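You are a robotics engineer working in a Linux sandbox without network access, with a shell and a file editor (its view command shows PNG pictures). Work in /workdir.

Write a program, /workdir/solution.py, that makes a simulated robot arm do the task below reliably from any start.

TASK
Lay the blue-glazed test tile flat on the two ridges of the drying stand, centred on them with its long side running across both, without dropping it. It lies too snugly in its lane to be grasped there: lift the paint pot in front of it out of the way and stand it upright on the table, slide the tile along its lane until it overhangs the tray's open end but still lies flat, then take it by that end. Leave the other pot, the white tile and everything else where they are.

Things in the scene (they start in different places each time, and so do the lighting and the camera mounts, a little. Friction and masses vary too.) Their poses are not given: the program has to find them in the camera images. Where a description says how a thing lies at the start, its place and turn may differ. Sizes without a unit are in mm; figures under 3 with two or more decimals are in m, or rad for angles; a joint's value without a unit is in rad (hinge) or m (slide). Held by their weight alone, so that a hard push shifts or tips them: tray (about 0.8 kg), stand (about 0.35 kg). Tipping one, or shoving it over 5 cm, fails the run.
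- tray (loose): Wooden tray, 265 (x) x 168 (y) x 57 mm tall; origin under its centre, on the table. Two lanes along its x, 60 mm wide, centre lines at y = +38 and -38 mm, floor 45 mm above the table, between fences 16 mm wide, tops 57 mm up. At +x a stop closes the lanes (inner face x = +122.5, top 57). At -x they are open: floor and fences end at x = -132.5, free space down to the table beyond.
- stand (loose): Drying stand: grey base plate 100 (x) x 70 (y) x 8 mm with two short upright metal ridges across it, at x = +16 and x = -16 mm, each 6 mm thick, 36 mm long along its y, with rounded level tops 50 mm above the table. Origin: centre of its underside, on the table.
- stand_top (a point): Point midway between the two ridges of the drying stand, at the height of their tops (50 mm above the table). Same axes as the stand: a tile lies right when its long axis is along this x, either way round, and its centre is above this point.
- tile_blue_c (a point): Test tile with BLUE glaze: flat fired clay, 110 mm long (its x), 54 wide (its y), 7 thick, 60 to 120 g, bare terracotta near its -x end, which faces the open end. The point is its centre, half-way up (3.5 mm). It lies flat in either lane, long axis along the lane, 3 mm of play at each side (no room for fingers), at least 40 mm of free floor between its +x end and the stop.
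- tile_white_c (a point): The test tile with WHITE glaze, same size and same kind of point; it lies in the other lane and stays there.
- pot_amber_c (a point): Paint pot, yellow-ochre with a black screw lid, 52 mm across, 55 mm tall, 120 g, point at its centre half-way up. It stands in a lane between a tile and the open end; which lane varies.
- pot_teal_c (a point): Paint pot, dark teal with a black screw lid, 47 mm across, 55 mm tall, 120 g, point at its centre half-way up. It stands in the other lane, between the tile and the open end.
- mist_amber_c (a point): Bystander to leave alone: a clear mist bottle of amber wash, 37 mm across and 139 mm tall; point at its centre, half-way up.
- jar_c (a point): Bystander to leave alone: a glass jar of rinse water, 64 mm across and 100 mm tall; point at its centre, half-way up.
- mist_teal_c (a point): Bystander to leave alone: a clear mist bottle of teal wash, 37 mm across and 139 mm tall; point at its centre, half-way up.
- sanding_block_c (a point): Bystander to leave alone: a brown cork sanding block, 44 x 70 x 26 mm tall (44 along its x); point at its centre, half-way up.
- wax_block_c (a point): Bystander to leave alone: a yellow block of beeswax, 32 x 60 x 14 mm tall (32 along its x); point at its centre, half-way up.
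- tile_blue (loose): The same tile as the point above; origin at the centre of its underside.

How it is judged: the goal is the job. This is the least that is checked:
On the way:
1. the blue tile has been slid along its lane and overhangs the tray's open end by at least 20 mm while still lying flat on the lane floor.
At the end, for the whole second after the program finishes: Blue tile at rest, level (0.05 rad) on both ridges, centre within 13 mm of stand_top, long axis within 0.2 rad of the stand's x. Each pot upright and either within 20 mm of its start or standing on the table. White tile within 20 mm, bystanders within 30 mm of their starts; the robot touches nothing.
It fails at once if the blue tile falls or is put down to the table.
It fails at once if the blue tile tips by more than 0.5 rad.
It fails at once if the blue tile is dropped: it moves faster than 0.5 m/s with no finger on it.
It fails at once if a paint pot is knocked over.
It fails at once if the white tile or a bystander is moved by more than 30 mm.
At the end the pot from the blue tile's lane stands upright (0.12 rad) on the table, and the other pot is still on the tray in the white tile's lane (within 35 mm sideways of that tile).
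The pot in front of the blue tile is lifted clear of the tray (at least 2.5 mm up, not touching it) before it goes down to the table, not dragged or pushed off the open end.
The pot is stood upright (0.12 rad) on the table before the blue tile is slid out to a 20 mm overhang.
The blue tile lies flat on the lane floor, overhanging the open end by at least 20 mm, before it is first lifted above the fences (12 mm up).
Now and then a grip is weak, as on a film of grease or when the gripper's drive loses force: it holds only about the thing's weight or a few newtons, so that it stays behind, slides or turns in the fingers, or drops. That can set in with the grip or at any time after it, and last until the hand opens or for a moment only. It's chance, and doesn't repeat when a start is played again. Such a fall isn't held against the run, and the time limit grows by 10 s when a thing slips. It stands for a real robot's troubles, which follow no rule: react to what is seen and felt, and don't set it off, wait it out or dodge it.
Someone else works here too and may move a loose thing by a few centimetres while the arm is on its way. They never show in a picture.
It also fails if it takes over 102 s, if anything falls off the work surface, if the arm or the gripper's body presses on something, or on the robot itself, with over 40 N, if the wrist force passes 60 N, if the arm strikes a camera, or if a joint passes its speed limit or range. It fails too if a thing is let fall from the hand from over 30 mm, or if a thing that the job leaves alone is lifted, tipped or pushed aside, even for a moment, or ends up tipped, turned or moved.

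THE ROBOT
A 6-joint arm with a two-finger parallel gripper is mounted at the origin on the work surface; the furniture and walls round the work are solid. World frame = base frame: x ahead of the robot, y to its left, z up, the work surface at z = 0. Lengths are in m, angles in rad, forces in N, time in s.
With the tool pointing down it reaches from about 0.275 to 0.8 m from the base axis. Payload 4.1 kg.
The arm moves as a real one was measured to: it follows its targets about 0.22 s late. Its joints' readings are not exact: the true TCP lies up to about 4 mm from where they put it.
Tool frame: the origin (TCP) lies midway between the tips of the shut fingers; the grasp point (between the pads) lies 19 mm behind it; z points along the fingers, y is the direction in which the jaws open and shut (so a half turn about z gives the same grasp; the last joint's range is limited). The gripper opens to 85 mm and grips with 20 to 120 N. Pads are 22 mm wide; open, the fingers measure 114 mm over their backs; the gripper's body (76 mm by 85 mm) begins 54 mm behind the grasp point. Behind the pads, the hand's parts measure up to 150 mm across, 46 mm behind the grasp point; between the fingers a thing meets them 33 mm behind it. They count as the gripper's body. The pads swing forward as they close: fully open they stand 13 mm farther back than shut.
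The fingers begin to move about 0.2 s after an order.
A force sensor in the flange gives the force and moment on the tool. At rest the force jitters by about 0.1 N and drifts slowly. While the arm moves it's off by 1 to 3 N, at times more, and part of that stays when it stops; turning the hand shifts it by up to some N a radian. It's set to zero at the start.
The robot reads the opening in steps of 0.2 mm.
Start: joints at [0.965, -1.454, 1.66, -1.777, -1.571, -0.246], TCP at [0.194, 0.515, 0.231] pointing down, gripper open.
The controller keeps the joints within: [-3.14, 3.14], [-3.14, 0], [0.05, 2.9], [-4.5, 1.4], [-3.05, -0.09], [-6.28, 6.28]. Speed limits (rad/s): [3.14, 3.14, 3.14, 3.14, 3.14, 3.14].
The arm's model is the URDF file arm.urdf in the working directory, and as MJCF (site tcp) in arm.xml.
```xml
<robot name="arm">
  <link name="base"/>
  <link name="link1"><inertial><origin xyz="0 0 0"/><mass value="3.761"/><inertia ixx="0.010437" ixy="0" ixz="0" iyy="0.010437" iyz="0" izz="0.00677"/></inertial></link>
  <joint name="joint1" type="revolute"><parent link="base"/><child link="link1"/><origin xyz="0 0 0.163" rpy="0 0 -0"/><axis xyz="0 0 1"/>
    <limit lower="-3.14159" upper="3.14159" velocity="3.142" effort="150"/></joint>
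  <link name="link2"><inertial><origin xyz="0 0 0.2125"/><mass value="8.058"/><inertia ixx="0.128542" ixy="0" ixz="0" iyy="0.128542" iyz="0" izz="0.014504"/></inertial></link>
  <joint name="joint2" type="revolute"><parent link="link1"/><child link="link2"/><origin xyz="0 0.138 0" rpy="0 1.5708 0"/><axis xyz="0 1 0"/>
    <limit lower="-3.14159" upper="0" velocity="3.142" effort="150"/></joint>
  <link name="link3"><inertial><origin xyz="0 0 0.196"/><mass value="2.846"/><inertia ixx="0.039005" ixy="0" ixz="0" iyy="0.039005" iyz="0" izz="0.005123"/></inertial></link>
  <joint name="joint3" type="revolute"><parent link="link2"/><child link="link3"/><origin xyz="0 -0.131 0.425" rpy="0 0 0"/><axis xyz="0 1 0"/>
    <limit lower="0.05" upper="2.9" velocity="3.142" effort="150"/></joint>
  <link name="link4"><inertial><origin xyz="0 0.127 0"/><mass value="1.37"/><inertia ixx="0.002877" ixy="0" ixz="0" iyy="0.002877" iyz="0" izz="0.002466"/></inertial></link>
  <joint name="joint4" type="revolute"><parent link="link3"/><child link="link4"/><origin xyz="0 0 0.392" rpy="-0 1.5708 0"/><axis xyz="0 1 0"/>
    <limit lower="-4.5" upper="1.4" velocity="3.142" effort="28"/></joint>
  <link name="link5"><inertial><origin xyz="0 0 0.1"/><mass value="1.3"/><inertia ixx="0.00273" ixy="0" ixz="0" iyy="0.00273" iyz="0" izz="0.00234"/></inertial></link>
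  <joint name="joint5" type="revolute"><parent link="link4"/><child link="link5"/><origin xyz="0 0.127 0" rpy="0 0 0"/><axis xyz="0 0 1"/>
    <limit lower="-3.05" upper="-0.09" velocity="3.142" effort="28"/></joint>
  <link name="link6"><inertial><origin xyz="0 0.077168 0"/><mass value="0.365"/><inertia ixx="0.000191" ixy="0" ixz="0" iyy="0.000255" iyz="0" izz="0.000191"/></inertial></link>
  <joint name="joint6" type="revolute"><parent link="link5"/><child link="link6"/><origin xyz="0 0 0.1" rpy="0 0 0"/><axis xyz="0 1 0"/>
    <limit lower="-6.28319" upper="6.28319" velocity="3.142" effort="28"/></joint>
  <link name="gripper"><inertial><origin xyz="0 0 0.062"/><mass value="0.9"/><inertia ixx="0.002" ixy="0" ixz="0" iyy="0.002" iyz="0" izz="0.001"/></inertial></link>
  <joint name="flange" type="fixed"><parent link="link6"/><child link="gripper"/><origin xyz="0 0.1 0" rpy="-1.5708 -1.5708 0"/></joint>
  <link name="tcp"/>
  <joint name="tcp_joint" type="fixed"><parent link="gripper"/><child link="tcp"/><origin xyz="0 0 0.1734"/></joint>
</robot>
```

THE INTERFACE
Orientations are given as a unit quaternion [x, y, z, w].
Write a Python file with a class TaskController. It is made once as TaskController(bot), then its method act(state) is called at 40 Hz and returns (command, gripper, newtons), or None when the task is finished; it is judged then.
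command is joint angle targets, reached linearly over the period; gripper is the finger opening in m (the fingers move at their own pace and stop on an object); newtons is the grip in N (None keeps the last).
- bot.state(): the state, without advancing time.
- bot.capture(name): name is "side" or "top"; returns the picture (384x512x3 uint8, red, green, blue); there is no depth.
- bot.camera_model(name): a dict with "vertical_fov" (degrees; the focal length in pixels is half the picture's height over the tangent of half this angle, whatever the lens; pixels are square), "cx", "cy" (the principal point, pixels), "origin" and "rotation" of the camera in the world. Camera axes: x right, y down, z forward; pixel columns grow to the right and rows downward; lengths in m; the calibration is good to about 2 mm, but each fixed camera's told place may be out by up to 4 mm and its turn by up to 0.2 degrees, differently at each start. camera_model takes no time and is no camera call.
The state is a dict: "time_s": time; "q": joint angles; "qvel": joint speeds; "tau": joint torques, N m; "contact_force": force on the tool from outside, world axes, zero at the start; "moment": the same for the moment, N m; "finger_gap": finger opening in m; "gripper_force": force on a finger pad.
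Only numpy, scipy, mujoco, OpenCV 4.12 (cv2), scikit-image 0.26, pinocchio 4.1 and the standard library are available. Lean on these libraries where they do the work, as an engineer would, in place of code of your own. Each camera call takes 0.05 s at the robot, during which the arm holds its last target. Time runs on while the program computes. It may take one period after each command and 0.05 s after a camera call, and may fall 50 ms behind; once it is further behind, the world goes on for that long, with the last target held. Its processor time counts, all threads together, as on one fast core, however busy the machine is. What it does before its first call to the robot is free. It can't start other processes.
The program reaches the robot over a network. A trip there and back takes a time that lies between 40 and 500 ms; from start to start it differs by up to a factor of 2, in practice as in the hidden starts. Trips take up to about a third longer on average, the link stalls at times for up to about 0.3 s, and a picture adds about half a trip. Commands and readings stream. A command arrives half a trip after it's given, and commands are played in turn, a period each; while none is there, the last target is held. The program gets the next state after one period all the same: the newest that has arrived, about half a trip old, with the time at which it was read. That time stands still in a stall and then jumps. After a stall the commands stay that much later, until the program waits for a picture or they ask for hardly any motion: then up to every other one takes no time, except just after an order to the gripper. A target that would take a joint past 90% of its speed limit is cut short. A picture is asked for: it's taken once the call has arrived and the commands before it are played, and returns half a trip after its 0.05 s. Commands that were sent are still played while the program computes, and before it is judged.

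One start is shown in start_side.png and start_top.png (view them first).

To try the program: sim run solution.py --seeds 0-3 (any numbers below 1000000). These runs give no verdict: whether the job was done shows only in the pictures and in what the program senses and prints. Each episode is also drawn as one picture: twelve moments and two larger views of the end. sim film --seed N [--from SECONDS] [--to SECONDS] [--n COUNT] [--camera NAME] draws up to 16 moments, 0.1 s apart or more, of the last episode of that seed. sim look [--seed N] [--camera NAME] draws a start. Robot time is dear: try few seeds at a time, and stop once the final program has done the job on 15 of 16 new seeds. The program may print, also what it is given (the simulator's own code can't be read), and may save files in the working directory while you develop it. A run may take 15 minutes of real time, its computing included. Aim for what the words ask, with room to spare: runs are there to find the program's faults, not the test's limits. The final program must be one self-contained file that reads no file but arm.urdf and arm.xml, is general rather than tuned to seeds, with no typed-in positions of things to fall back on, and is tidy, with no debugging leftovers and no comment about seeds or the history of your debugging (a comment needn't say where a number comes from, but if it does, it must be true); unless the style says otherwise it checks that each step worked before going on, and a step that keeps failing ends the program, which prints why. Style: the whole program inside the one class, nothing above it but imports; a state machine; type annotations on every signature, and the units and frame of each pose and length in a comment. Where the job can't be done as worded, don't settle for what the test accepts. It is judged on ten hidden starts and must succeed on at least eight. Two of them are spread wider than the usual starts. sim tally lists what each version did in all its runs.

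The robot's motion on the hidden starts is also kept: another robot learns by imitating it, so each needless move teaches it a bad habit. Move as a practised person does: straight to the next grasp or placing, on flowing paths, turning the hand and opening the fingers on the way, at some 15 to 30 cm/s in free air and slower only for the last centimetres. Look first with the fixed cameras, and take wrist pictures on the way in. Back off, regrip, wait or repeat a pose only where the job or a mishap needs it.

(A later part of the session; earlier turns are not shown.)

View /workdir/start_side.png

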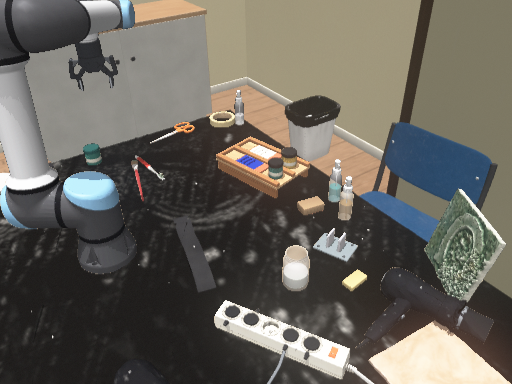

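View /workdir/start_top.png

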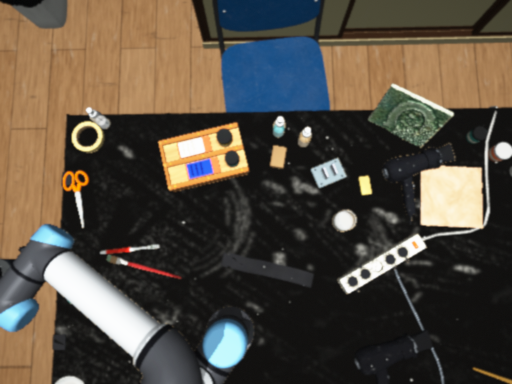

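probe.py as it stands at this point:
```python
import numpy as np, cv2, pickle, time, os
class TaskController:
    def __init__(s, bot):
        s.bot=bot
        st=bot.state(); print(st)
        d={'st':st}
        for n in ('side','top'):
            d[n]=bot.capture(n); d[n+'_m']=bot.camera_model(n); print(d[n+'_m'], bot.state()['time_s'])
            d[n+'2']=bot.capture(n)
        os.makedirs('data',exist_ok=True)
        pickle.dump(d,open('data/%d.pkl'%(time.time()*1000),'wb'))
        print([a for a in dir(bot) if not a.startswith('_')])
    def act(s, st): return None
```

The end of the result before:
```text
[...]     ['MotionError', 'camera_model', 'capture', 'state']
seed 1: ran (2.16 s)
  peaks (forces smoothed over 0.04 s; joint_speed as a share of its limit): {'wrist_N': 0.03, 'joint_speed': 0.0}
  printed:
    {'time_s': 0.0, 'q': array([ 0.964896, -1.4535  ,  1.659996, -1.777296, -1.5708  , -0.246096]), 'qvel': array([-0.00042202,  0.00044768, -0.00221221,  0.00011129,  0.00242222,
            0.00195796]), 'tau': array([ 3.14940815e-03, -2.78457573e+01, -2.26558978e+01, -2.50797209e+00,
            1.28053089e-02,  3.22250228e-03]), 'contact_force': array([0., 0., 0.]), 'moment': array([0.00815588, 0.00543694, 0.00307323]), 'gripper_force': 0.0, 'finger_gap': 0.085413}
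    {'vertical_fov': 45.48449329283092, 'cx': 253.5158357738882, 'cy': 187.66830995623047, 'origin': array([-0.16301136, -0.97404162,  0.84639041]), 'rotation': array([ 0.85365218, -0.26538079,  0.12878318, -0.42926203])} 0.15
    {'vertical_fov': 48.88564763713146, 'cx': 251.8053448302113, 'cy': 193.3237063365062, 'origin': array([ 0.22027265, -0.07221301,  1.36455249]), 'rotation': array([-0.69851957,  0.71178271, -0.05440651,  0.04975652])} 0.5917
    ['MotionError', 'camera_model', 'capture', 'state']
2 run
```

```bash
cd /workdir; sed -i '/print/d' probe.py; sed -i "s/^            d\[n+'2'\]/            d[n]=bot.capture(n); d[n+'_m']=bot.camera_model(n); d[n+'2']/" probe.py; cat probe.py; sim run probe.py --seeds 2-15 | tail -5; ls data pics; sim look --seed 0; sim look --seed 0 --camera foo
```

```text
import numpy as np, cv2, pickle, time, os
class TaskController:
    def __init__(s, bot):
        s.bot=bot
        d={'st':st}
        for n in ('side','top'):
            d[n]=bot.capture(n); d[n+'_m']=bot.camera_model(n); d[n+'2']=bot.capture(n)
        os.makedirs('data',exist_ok=True)
        pickle.dump(d,open('data/%d.pkl'%(time.time()*1000),'wb'))
    def act(s, st): return None
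      File "/workdir/probe.py", line 5, in __init__
        d={'st':st}
                ^^
    NameError: name 'st' is not defined. Did you mean: 's'?
14 run
data:
1799221296045.pkl
1799221296072.pkl

pics:
picture: /workdir/pics/look_1.png
refused: cameras: side, top
```

```bash
cd /workdir; sed -i "s/d={'st':st}/d={}/" probe.py; mv data old; for i in $(seq 0 15); do sim run probe.py --seeds $i >/dev/null; mkdir -p starts; mv data/*.pkl starts/$i.pkl; done; ls starts
python -c "
import pickle,cv2,numpy as np
print(cv2.imread('pics/look_1.png').shape)
for n in ('top','side'):
  ims=[pickle.load(open(f'starts/{i}.pkl','rb'))[n] for i in range(16)]
  ims=[cv2.resize(i[70:270,130:400] if n=='top' else i[110:310,170:440],None,fx=1.8,fy=1.8,interpolation=cv2.INTER_CUBIC) for i in ims]
  cv2.imwrite(f'm_{n}.png',np.vstack([np.hstack(ims[r*4:r*4+4]) for r in range(4)])[...,::-1])
"
```

View /workdir/m_top.png

View /workdir/m_side.png

```text
0.pkl
1.pkl
10.pkl
11.pkl
12.pkl
13.pkl
14.pkl
15.pkl
2.pkl
3.pkl
4.pkl
5.pkl
6.pkl
7.pkl
8.pkl
9.pkl
(384, 512, 3)
```

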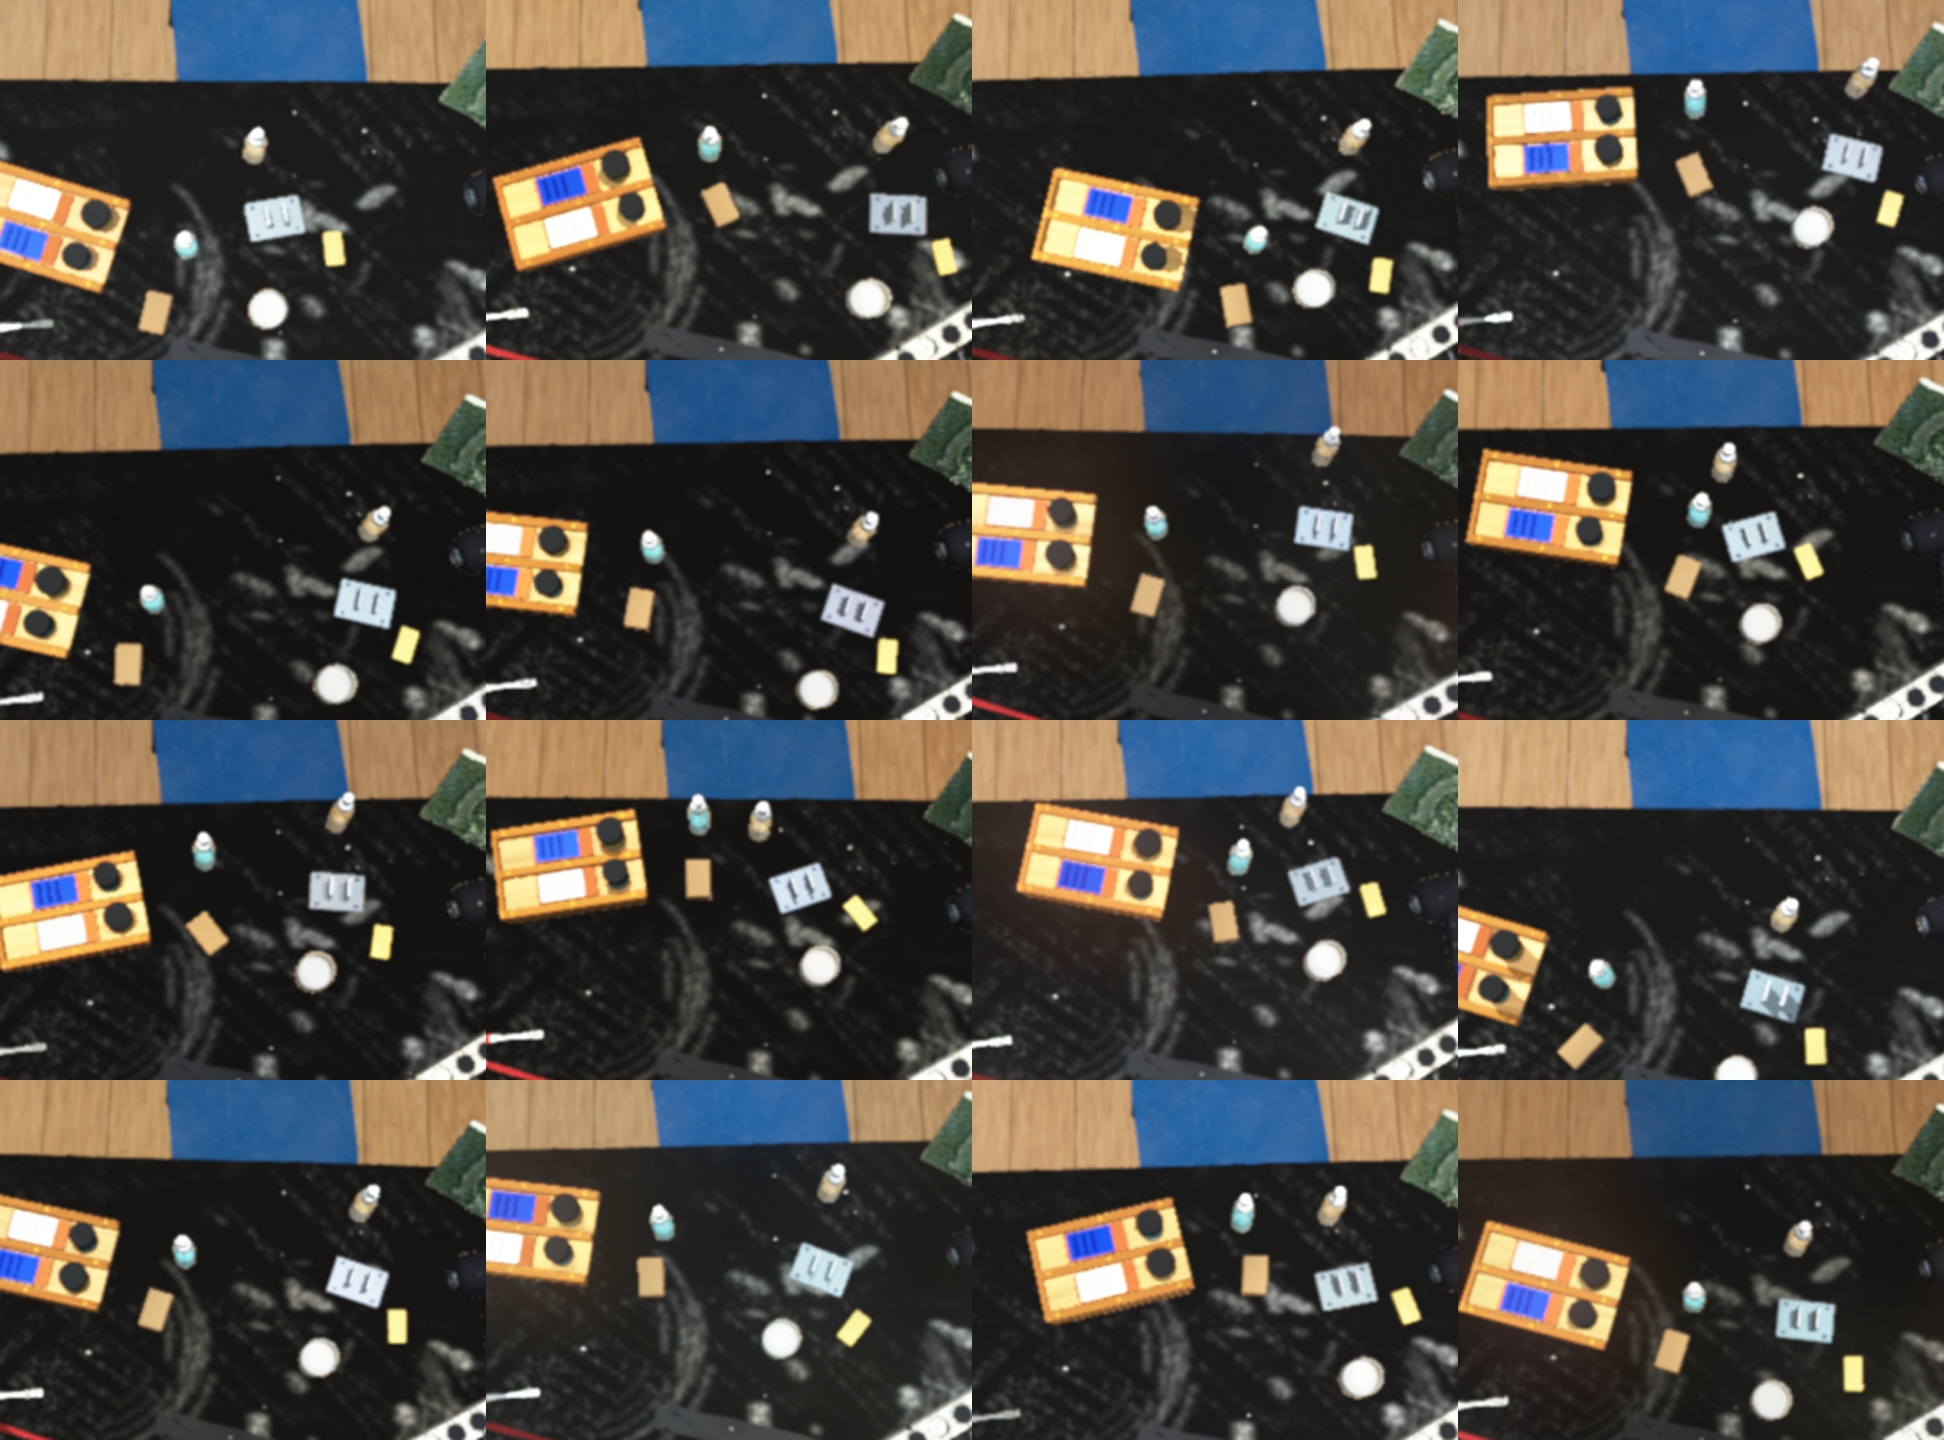

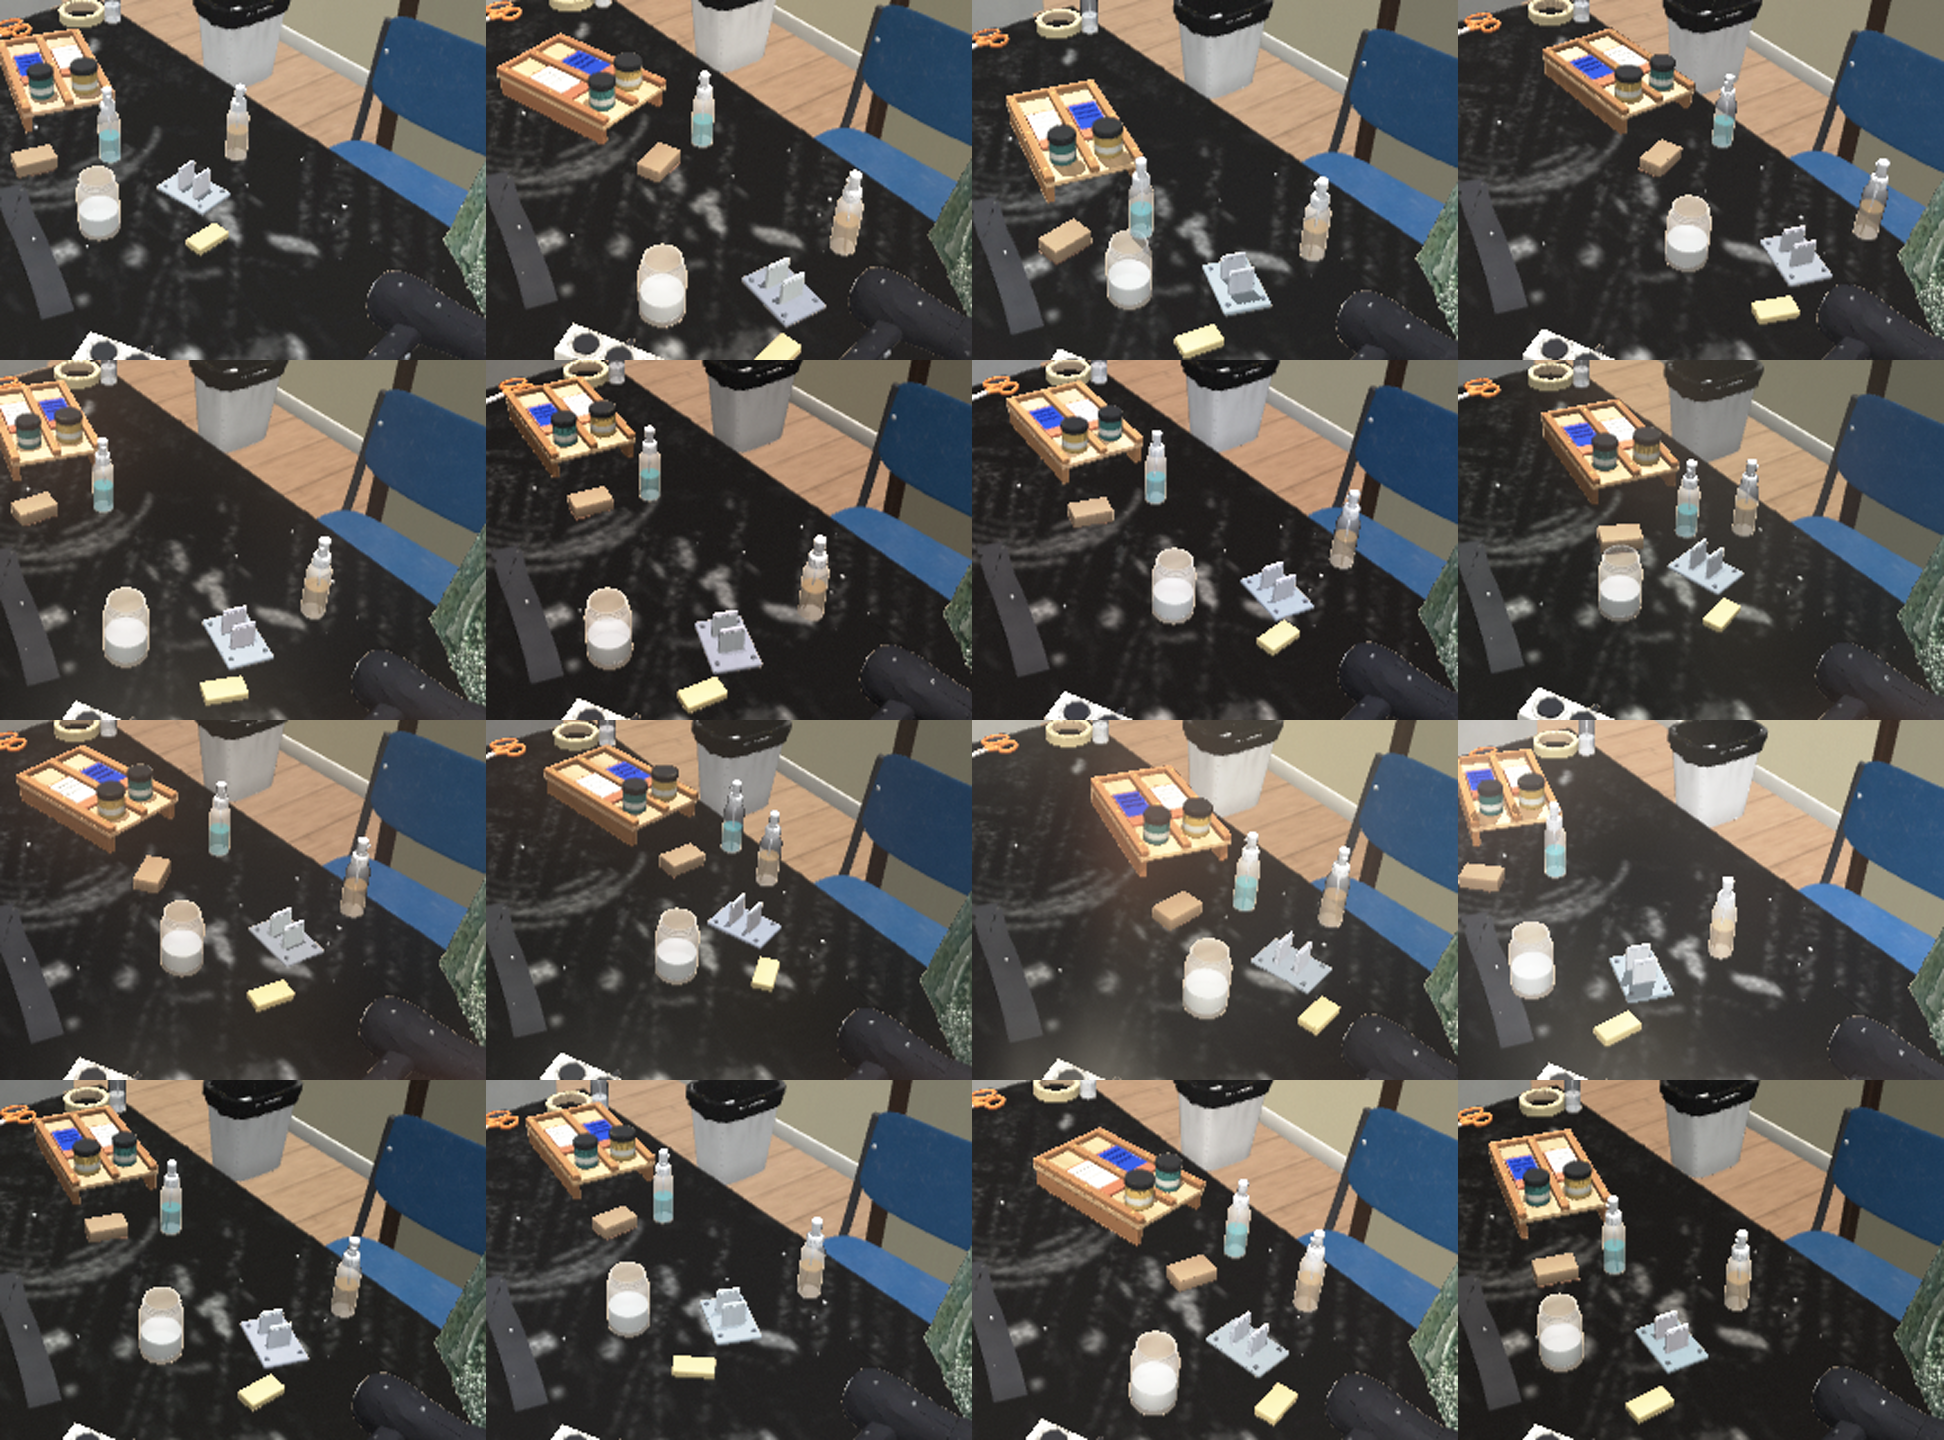

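```bash
cd /workdir; cat > util.py <<'E'
import pickle,cv2,numpy as np
from scipy.spatial.transform import Rotation as Ro
def load(i): return pickle.load(open(f'starts/{i}.pkl','rb'))
def proj(m,P):
    R=Ro.from_quat(m['rotation']).as_matrix(); f=192/np.tan(np.radians(m['vertical_fov'])/2)
    p=(P-m['origin'])@R
    return np.stack([m['cx']+f*p[...,0]/p[...,2],m['cy']+f*p[...,1]/p[...,2]],-1)
def ortho(im,m,z,x0=0.1,x1=0.8,y0=-0.6,y1=0.5,res=0.001):
    X,Y=np.meshgrid(np.arange(x1,x0,-res),np.arange(y1,y0,-res),indexing='ij')
    uv=proj(m,np.stack([X,Y,0*X+z],-1)).astype('f4')
    return cv2.remap(im,uv[...,0],uv[...,1],cv2.INTER_CUBIC)
E
python -c "
from util import *
o=[]
for i in (2,9):
  d=load(i)
  r=[]
  for n in ('top','side'):
    im=ortho(d[n],d[n+'_m'],0.0,res=0.00115)
    for x in np.arange(0.1,0.8,0.1): 
      for y in np.arange(-0.5,0.5,0.1): cv2.circle(im,(int((0.5-y)/.00115),int((0.8-x)/.00115)),2,(0,255,0),-1)
    r.append(im)
  o.append(np.hstack(r))
cv2.imwrite('a.png',np.vstack(o)[...,::-1])
d=load(1)
cv2.imwrite('b.png',np.vstack([cv2.resize(d['top'][135:225,125:245],None,fx=9,fy=9,interpolation=cv2.INTER_NEAREST),cv2.resize(d['side'][120:200,165:285],None,fx=9,fy=9,interpolation=cv2.INTER_NEAREST)])[...,::-1])
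print(np.std(d['top'].astype(float)-d['top2']),np.std(d['side'].astype(float)-d['side2']))
"
```

View /workdir/a.png

View /workdir/b.png

```text
0.6982890582229309 1.1890024510675148
```

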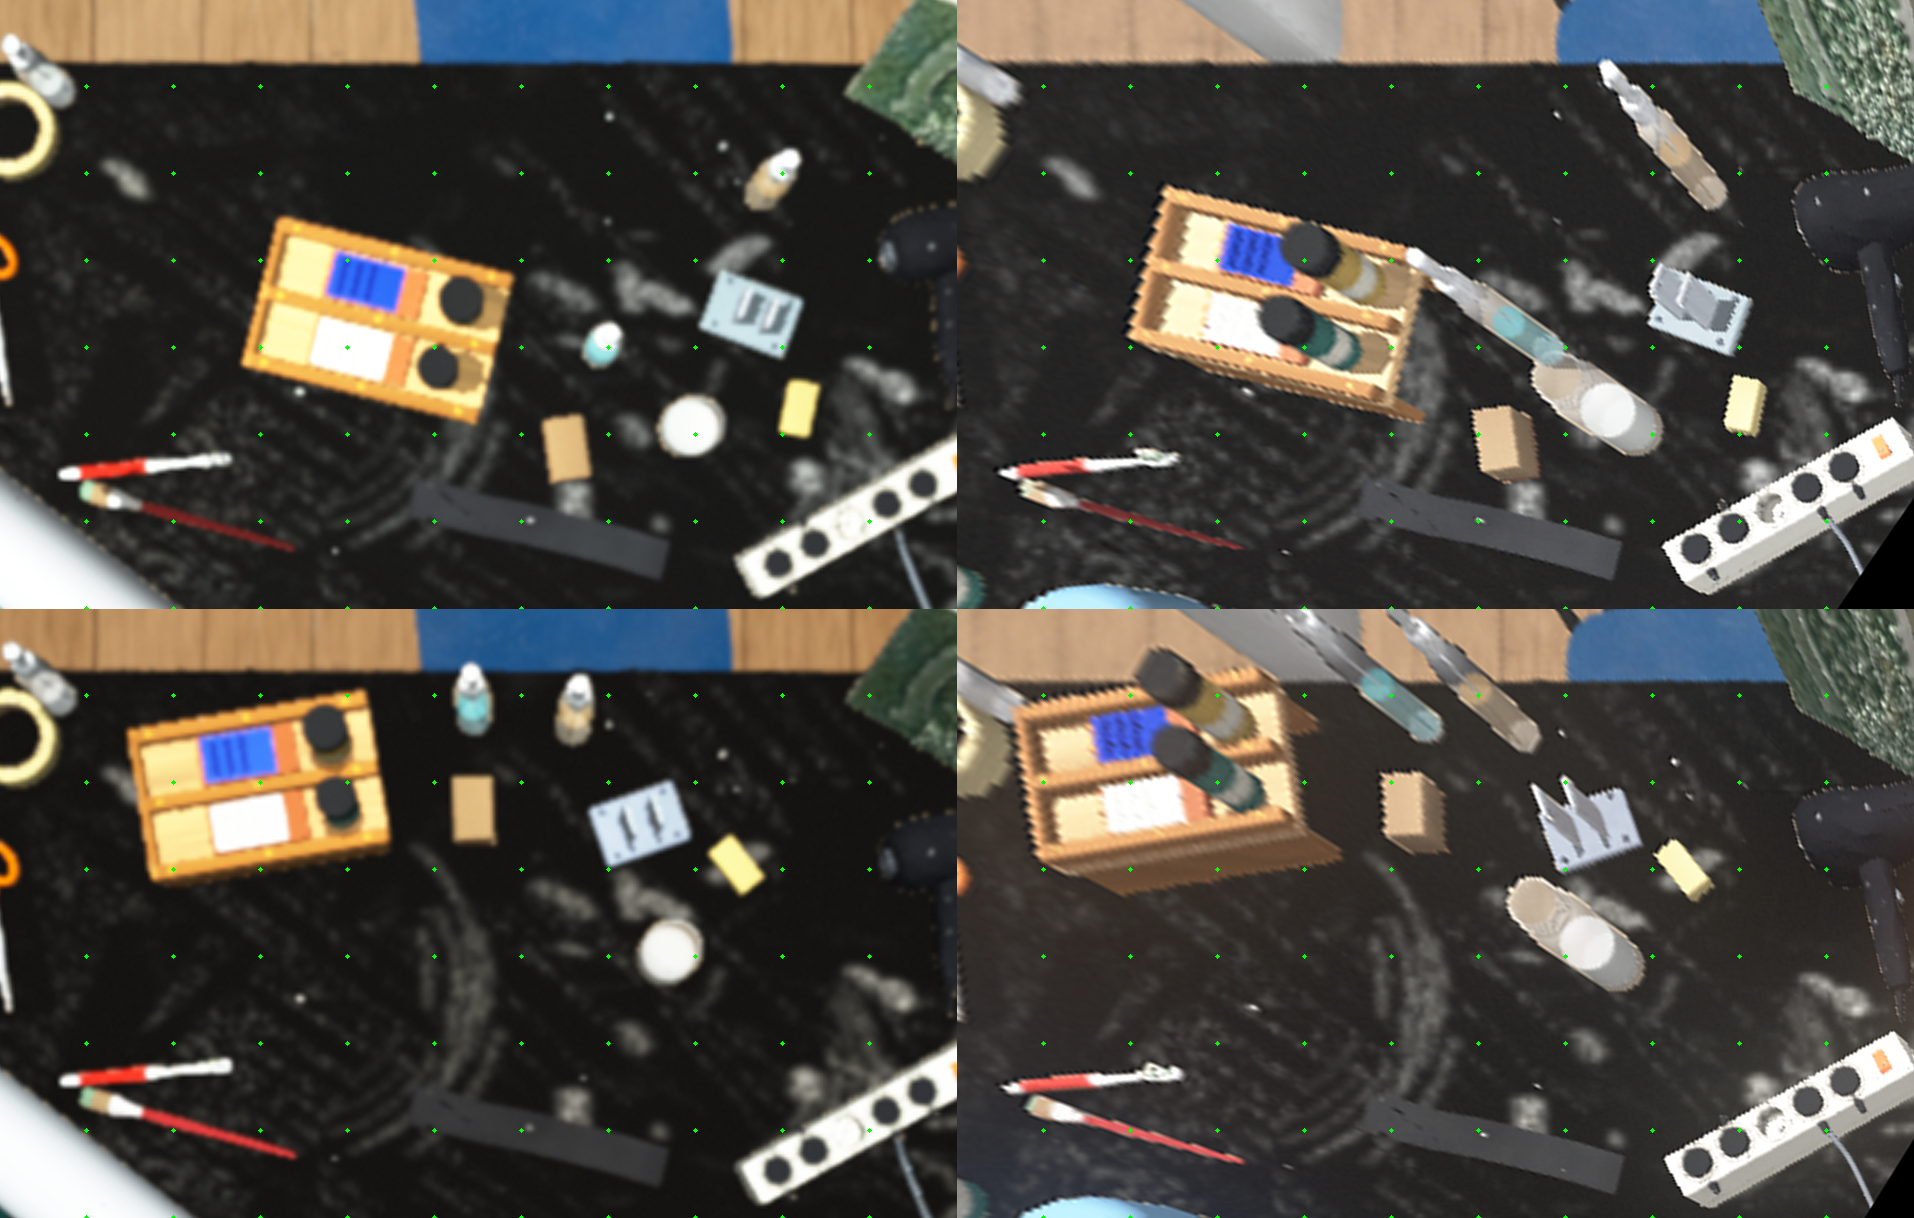

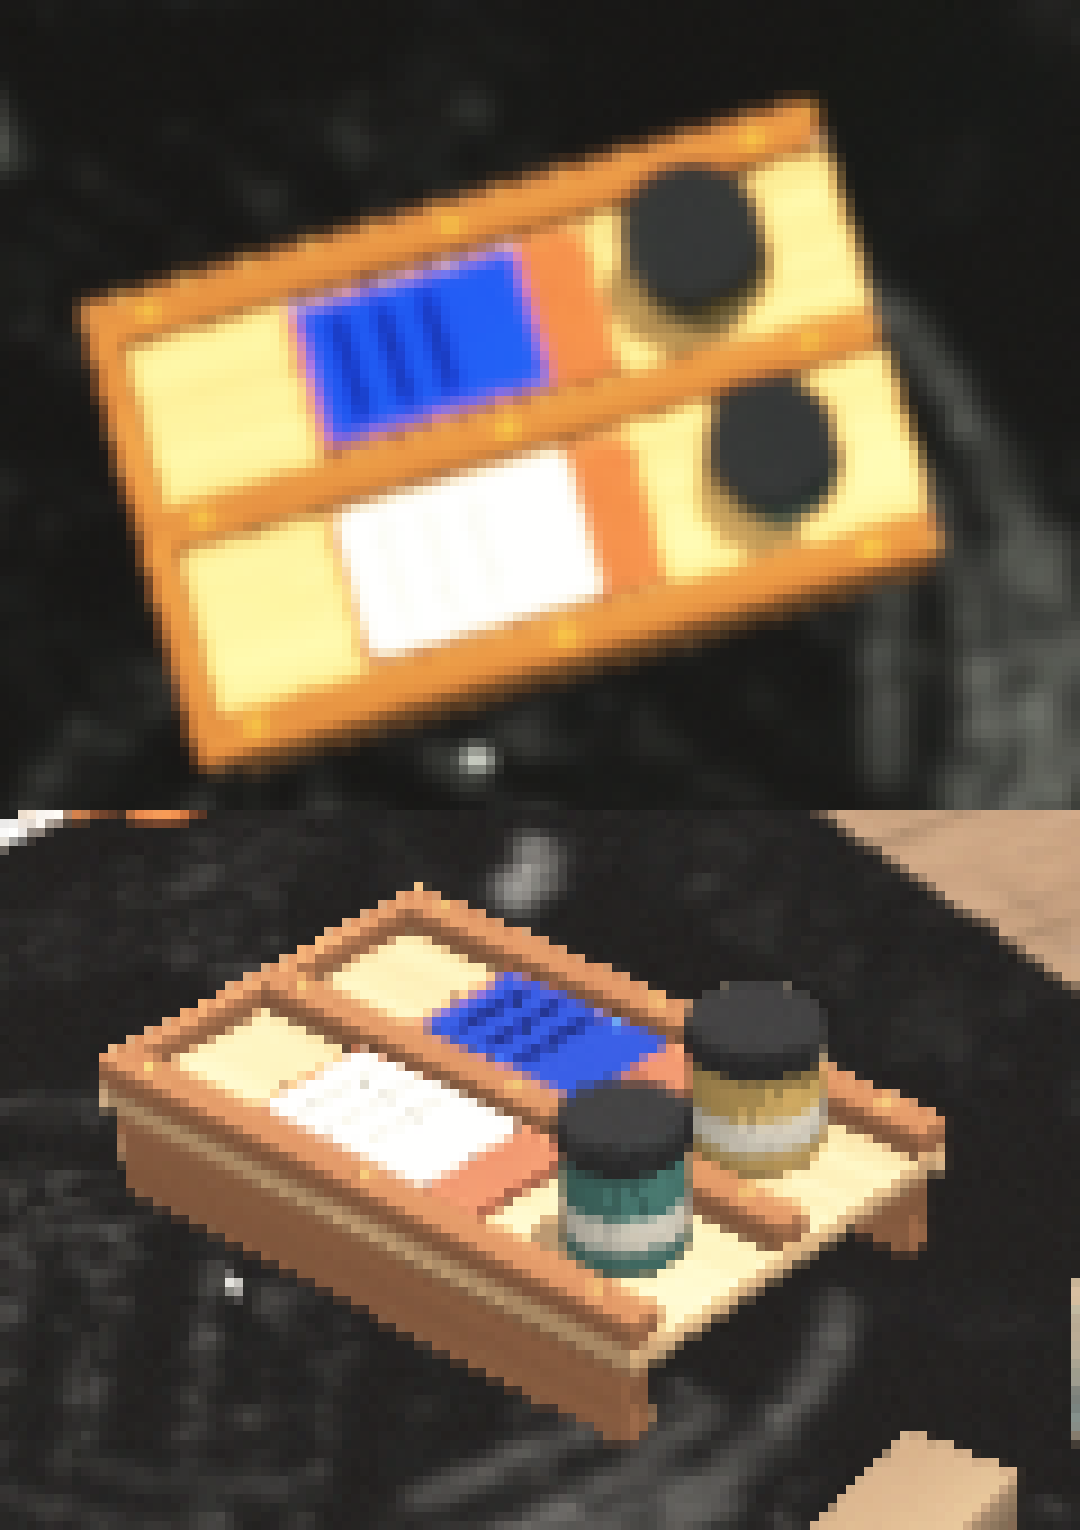

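```bash
cd /workdir; cat > perc.py <<'E'
import numpy as np, cv2, time
from scipy.optimize import least_squares, approx_fprime
from scipy.spatial.transform import Rotation
from scipy import ndimage
cv2.setNumThreads(1)
PAL=dict(table=(30,30,30),leg=(120,75,50),floor=(250,235,170),floor_s=(190,160,110),fence=(225,150,85),fence_s=(150,95,60),
 clay=(240,145,95),clay_s=(160,90,65),blue=(40,75,225),white=(250,250,250),lid=(55,55,55),lid_s=(38,38,38),paint0=(100,115,85),paint1=(100,115,85),label=(190,190,180),
 plate=(175,190,205),plate_s=(110,120,130),ridge=(215,215,220),ridge_s=(150,150,158))
NAMES=list(PAL); IDX={n:i for i,n in enumerate(NAMES)}
def cam(m):
    R=Rotation.from_quat(m['rotation']).as_matrix(); f=192/np.tan(np.radians(m['vertical_fov'])/2)
    K=np.array([[f,0,m['cx']],[0,f,m['cy']],[0,0,1]])
    return K@np.c_[R.T,-R.T@m['origin']]
def project(P,X):
    h=X@P[:,:3].T+P[:,3]; return h[...,:2]/h[...,2:]
def rz(a): c,s=np.cos(a),np.sin(a); return np.array([[c,-s,0],[s,c,0],[0,0,1]])
def box(x0,x1,y0,y1,z0,z1,top,side):
    return np.array([[x,y,z] for z in (z0,z1) for x,y in ((x0,y0),(x1,y0),(x1,y1),(x0,y1))]),top,side
ANG=np.linspace(0,2*np.pi,16,endpoint=False); RING=np.c_[np.cos(ANG),np.sin(ANG),0*ANG]
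def cyl(x,y,r,z0,z1,top,side): return np.vstack([RING*r+[x,y,z0],RING*r+[x,y,z1]]),top,side
def place(parts,pose):
    R=rz(pose[2]).T; t=np.array([pose[0],pose[1],0]); return [(v@R+t,a,b) for v,a,b in parts]
def tile(x,y,z,g,band=0.024):
    return [box(x-.055,x+.055,y-.027,y+.027,z,z+.007,'clay','clay_s'),box(x-.055+band,x+.054,y-.026,y+.026,z+.007,z+.007,g,g)]
def pot(x,y,z,k,r=0.025):
    return [cyl(x,y,r,z,z+.008,k,k),cyl(x,y,r,z+.008,z+.024,'label','label'),cyl(x,y,r,z+.024,z+.042,k,k),cyl(x,y,r,z+.042,z+.055,'lid','lid_s')]
BASE=[box(-.128,.128,.068,.080,0,.037,'leg','leg'),box(-.128,.128,-.080,-.068,0,.037,'leg','leg'),box(-.1325,.1325,-.084,.084,.037,.045,'floor','floor_s')]
STOP=[box(.1225,.1325,-.084,.084,.045,.057,'fence','fence_s')]
F=[box(-.1325,.1225,y-.008,y+.008,.045,.057,'fence','fence_s') for y in (.076,0,-.076)]
def tray(p,lane,band=0.024):
    # p: x y yaw, blue x, white x, potA x y, potB x y
    return place(BASE+STOP+tile(p[3],lane,.045,'blue',band)+tile(p[4],-lane,.045,'white',band)+F+[s for k in sorted((0,1),key=lambda k:p[6+2*k]) for s in pot(p[5+2*k],p[6+2*k],.045,'paint%d'%k)],p)
def stand(p):
    parts=place([box(-.05,.05,-.035,.035,0,.008,'plate','plate_s')]+[box(x-.003,x+.003,-.018,.018,.008,.049,'ridge','ridge_s') for x in (.016,-.016)],p)
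    return parts
S=3
def draw(P,parts,lo,size,colors,s=S):
    im=np.empty((size[1]*s,size[0]*s)+colors.shape[1:],np.uint8); 
    cv2.rectangle(im,(0,0),im.shape[1::-1],colors[0].tolist(),-1)
    uv=np.rint(((project(P,np.vstack([v for v,_,_ in parts]))-lo+.5)*s-.5)*16).astype(np.int32); k=0
    for v,top,side in parts:
        n=len(v); q=uv[k:k+n]; k+=n
        cv2.fillConvexPoly(im,cv2.convexHull(q),colors[IDX[side]].tolist(),cv2.LINE_8,4)
        cv2.fillConvexPoly(im,q[n//2:],colors[IDX[top]].tolist(),cv2.LINE_8,4)
    return im
def shade(P,parts,lo,size,colors,blur):
    im=cv2.resize(draw(P,parts,lo,size,colors),tuple(size),interpolation=cv2.INTER_AREA).astype(np.float32)
    return cv2.GaussianBlur(im,(0,0),blur)
def roi(P,parts,m):
    uv=project(P,np.vstack([v for v,_,_ in parts])); lo=np.clip(np.floor(uv.min(0))-m,0,[510,382]).astype(int); hi=np.clip(np.ceil(uv.max(0))+m,lo+1,[512,384]).astype(int)
    return lo,hi-lo
def fit(img,P,model,p0,step,soft,rounds=2):
    p=np.array(p0,float); colors=np.array(list(PAL.values()),np.uint8)
    for r in range(rounds):
        lo,size=roi(P,model(p),5); sub=img[lo[1]:lo[1]+size[1],lo[0]:lo[0]+size[0]]
        lab=draw(P,model(p),lo,size,np.arange(len(PAL)))[1::S,1::S]
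        use=cv2.dilate((lab>0).astype('u1'),np.ones((7,7)))>0
        for k in np.unique(lab):
            m=(lab==k)&use
            if m.sum()>8: colors[k]=np.median(sub[m],0)
        b=(1.2,0.6)[r>0]
        tgt=cv2.GaussianBlur(sub.astype('f4'),(0,0),b)[use]; bb=np.hypot(b,soft)
        f=lambda d:(shade(P,model(p+d*step),lo,size,colors,bb)[use]-tgt).ravel().astype(float)
        res=least_squares(f,0*p,jac=lambda d:approx_fprime(d,f,1.0),loss='cauchy',f_scale=30,max_nfev=6,xtol=.03,ftol=3e-3,x_scale=5.)
        p=p+res.x*step
    return p,np.mean(np.abs(res.fun)),(lo,size,colors)
def ortho(img,P,z,res=.002):
    X,Y=np.meshgrid(np.arange(.1,.85,res),np.arange(-.6,.6,res),indexing='ij'); G=np.stack([X,Y,X*0+z],-1)
    uv=project(P,G).astype('f4'); return cv2.remap(img,uv,None,cv2.INTER_LINEAR),G
def rects(mask,G):
    n,l=cv2.connectedComponents(mask.astype('u1')); out=[]
    for k in range(1,n):
        pts=G[l==k][:,:2].astype('f4')
        if len(pts)<200: continue
        c,(w,h),a=cv2.minAreaRect(pts); a=np.radians(a)
        if w<h: w,h,a=h,w,a+np.pi/2
        out.append((np.array(c),w,h,a,len(pts)*4e-6/(w*h)))
    return out
E
cat > t1.py <<'E'
from perc import *; from util import load
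np.set_printoptions(precision=1,suppress=True,linewidth=200)
vis=[];D=[]
for i in range(16):
    d=load(i); Pt,Ps=cam(d['top_m']),cam(d['side_m'])
    o,G=ortho(d['top'],Pt,.052); o=o.astype(int)
    rs=rects((o[...,2]-np.maximum(o[...,0],o[...,1])>70),G)
    c,w,h,a,fl=min(rs,key=lambda r:abs(r[1]-.086)+abs(r[2]-.052))
    if np.sin(a)<0:a+=np.pi
    best=None
    for lane in (.038,-.038):
        t=c-(rz(a)@[.025,lane,0])[:2]; p=np.r_[t,a,.013,.013,-.08,lane,-.08,-lane]
        lo,size=roi(Pt,tray(p,lane),2); e=np.abs(shade(Pt,tray(p,lane),lo,size,np.array(list(PAL.values())),1)-d['top'][lo[1]:lo[1]+size[1],lo[0]:lo[0]+size[0]]).mean()
        if best is None or e<best[0]: best=(e,lane,p)
    _,lane,p=best
    step=np.array([1,1,10,1,1,1,1,1,1])*.0012
    t0=time.time(); pt,ct,vt=fit(d['top'],Pt,lambda p:tray(p,lane),p,step,.7,3); t1=time.time()
    ps,cs,vs=fit(d['side'],Ps,lambda p:tray(p,lane),pt,step*1.5,.2,3)
    o,G=ortho(d['top'],Pt,.008); o=o.astype(int)
    rs=rects(cv2.morphologyEx(ndimage.binary_fill_holes((o[...,2]>125)&(o[...,2]>o[...,0]-5)).astype('u1'),cv2.MORPH_OPEN,np.ones((5,5))),G)
    c2,w2,h2,a2,fl=min(rs,key=lambda r:abs(r[1]-.1)+abs(r[2]-.07))
    if np.sin(a2)<0:a2+=np.pi
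    st,e1,v1=fit(d['top'],Pt,stand,np.r_[c2,a2],np.array([1,1,20])*.0012,.7)
    ss,e2,v2=fit(d['side'],Ps,stand,st,np.array([1,1,20])*.0015,.2,3)
    print(i,lane,pt*1e3,'%.1f %.1f %.2fs'%(ct,cs,t1-t0),'\n    d',(ps-pt)*1e3,'stand',st*1e3,(ss-st)*1e3,'%.1f %.1f'%(e1,e2))
    D.append(np.r_[ps-pt,ss-st]*1e3)
    if i in(1,2,11):
        row=[]
        for im,P,m,v in ((d['top'],Pt,tray(pt,lane),vt),(d['side'],Ps,tray(ps,lane),vs),(d['side'],Ps,stand(ss),v2)):
            lo,size,col=v; a=im[lo[1]:lo[1]+size[1],lo[0]:lo[0]+size[0]]; b=shade(P,m,lo,size,col,.4).astype('u1')
            row+= [cv2.resize(x,(330,280),interpolation=cv2.INTER_NEAREST) for x in (a,b)]
        vis.append(np.hstack(row))
print(np.mean(D,0),np.std(D,0))
cv2.imwrite('a.png',np.vstack(vis)[...,::-1])
E
OMP_NUM_THREADS=1 python t1.py
```

View /workdir/a.png

```text
0 0.038 [ 442.   246.8 1279.3   14.4   19.1  -84.9   36.6  -92.6  -40. ] 8.2 18.1 0.10s 
    d [-6.8 -1.8 -2.3 -3.3  2.3  3.1 -0.2 -0.8  0. ] stand [ 315.1  580.4 1217.8] [  -4.3   -2.8 -112.9] 34.3 24.3
1 -0.038 [ 454.3  138.4 1838.5   11.3   15.3  -79.4  -36.6  -85.1   39.4] 8.9 9.4 0.08s 
    d [ 3.7 -9.6 -1.7 -2.9  1.7  1.8 -5.   2.7 -5.7] stand [ 431.1 -430.8 1502.7] [ 2.4 -9.9 -1.2] 9.8 8.1
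2 -0.038 [ 423.6   60.6 1324.7   11.7    9.   -89.8  -37.5  -84.6   37.7] 11.8 18.5 0.08s 
    d [-1.2  6.   1.2 -0.2  1.9  0.1 -0.5 -2.8  1.2] stand [322.8 582.1 900.4] [ -6.  -19.2 -78.3] 40.0 26.0
3 0.038 [ 588.8  134.8 1621.4   18.1   13.   -87.9   40.7  -90.9  -32.2] 9.0 17.8 0.07s 
    d [ 0.  -2.7 -3.1  0.2  0.5  1.  -1.9  5.  -9.7] stand [ 553.1 -399.5 1313.3] [-0.8  1.  -7.5] 10.3 11.6
4 -0.038 [ 443.3  289.8 1314.7   12.4   20.4  -83.8  -35.5  -83.3   39.7] 7.9 18.2 0.09s 
    d [ 1.  -1.5  5.1 -2.2  1.4  1.4 -0.3  3.2 -1.3] stand [ 414.6 -346.3 1308.6] [ 2.1 -5.3  4.5] 6.2 9.4
5 0.038 [ 485.6  277.2 1438.5    6.6   13.1  -89.1   39.3  -85.4  -36.9] 8.0 14.0 0.08s 
    d [ 0.8  6.5  3.4 -2.6  1.5  8.4 -1.1  2.4 -3. ] stand [ 389.7 -347.3 1205. ] [0.7 0.3 7.9] 8.6 11.1
6 0.038 [ 508.7  233.3 1499.    17.     6.5  -90.8   40.2  -84.5  -34.9] 7.7 13.2 0.10s 
    d [ 5.   5.3 -5.  -2.2 -0.2  0.2 -1.  -2.1 -4.1] stand [ 540.7 -328.  1431.4] [ 1.9  3.8 -0.6] 9.8 17.5
7 0.038 [ 562.9  124.7 1406.6   18.5   10.2  -81.2   40.1  -88.4  -37.4] 8.2 13.0 0.10s 
    d [-4.5  0.4 -3.9 -2.3  2.2  7.3 -2.   3.8 -3.6] stand [ 514.3 -238.9 1839. ] [-5.1  0.8  7.9] 10.3 13.4
8 -0.038 [ 507.5  183.9 1742.     8.8    8.2  -82.1  -35.6  -88.4   40.9] 8.5 7.6 0.09s 
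    d [-0.1 -7.8  4.2 -3.   1.   5.5 -9.4  1.3 -2.5] stand [ 539.2 -306.4 1461.3] [ 1.1 -5.4 -6.2] 12.7 13.2
9 -0.038 [ 581.6  191.8 1735.8    6.2    7.   -86.1  -34.   -85.9   41.7] 8.7 14.7 0.07s 
    d [-11.3   2.7   5.3  -2.5   0.7   2.   -4.6   4.9  -5.7] stand [ 552.1 -234.6 1911.2] [-8.7  2.   9. ] 8.4 13.1
10 0.038 [ 590.    69.4 1356.    13.    15.5  -88.3   42.   -86.8  -34.2] 8.0 15.3 0.08s 
    d [-0.5  4.3 -1.3 -1.3  0.6 -2.5  0.1 -0.6 -1.8] stand [ 315.7  581.4 1042.5] [ 0.  -0.6 -2.7] 34.4 31.1
11 0.038 [ 420.3  307.5 1289.6   19.6   16.   -87.6   38.6  -80.1  -39.1] 11.9 20.1 0.10s 
    d [  7.2   8.4   0.   -1.5   2.7 -14.3   2.4  -1.7  -0.2] stand [ 363.6 -243.1 1281.8] [7.3 3.2 2.3] 17.1 16.8
12 0.038 [ 524.9  250.4 1374.    20.3    7.3  -86.    40.   -80.2  -36.4] 8.2 13.7 0.12s 
    d [-7.  -1.3  5.9 -3.   0.7  5.3 -1.4  4.4 -3.3] stand [ 490.8 -338.  1265.9] [-3.5 -0.4 11.4] 6.8 10.5
13 -0.038 [ 561.9  262.7 1427.1    6.6   20.7  -88.2  -34.7  -87.8   39.7] 6.8 16.8 0.10s 
    d [-4.2 -0.3 -2.8 -2.3  0.5  3.8 -3.7  8.9 -6.3] stand [ 305.8  585.6 1353.8] [  -4.8    3.3 -102.9] 32.1 20.4
14 -0.038 [ 531.    72.3 1786.9   15.8   12.9  -83.6  -34.3  -86.    39.8] 7.2 10.1 0.08s 
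    d [-2.  -6.8 -4.2 -3.1 -0.4  1.7 -9.3 -2.9 -2. ] stand [ 480.3 -351.9 1753.7] [  0.3  -5.  -15.8] 10.1 12.4
15 0.038 [ 468.7  165.9 1298.2   13.    15.2  -87.    39.4  -86.7  -34.1] 6.3 15.1 0.10s 
    d [-2.1 -5.8  0.2 -3.5  0.3  9.2 -1.9  1.  -1.6] stand [ 408.1 -296.5 1431.9] [-0.7 -1.5 -3.7] 12.3 17.3
[ -1.4  -0.3   0.1  -2.2   1.1   2.1  -2.5   1.7  -3.1  -1.1  -2.2 -18. ] [ 4.6  5.3  3.6  1.   0.9  5.3  3.1  3.2  2.7  3.9  5.7 39.5]
```

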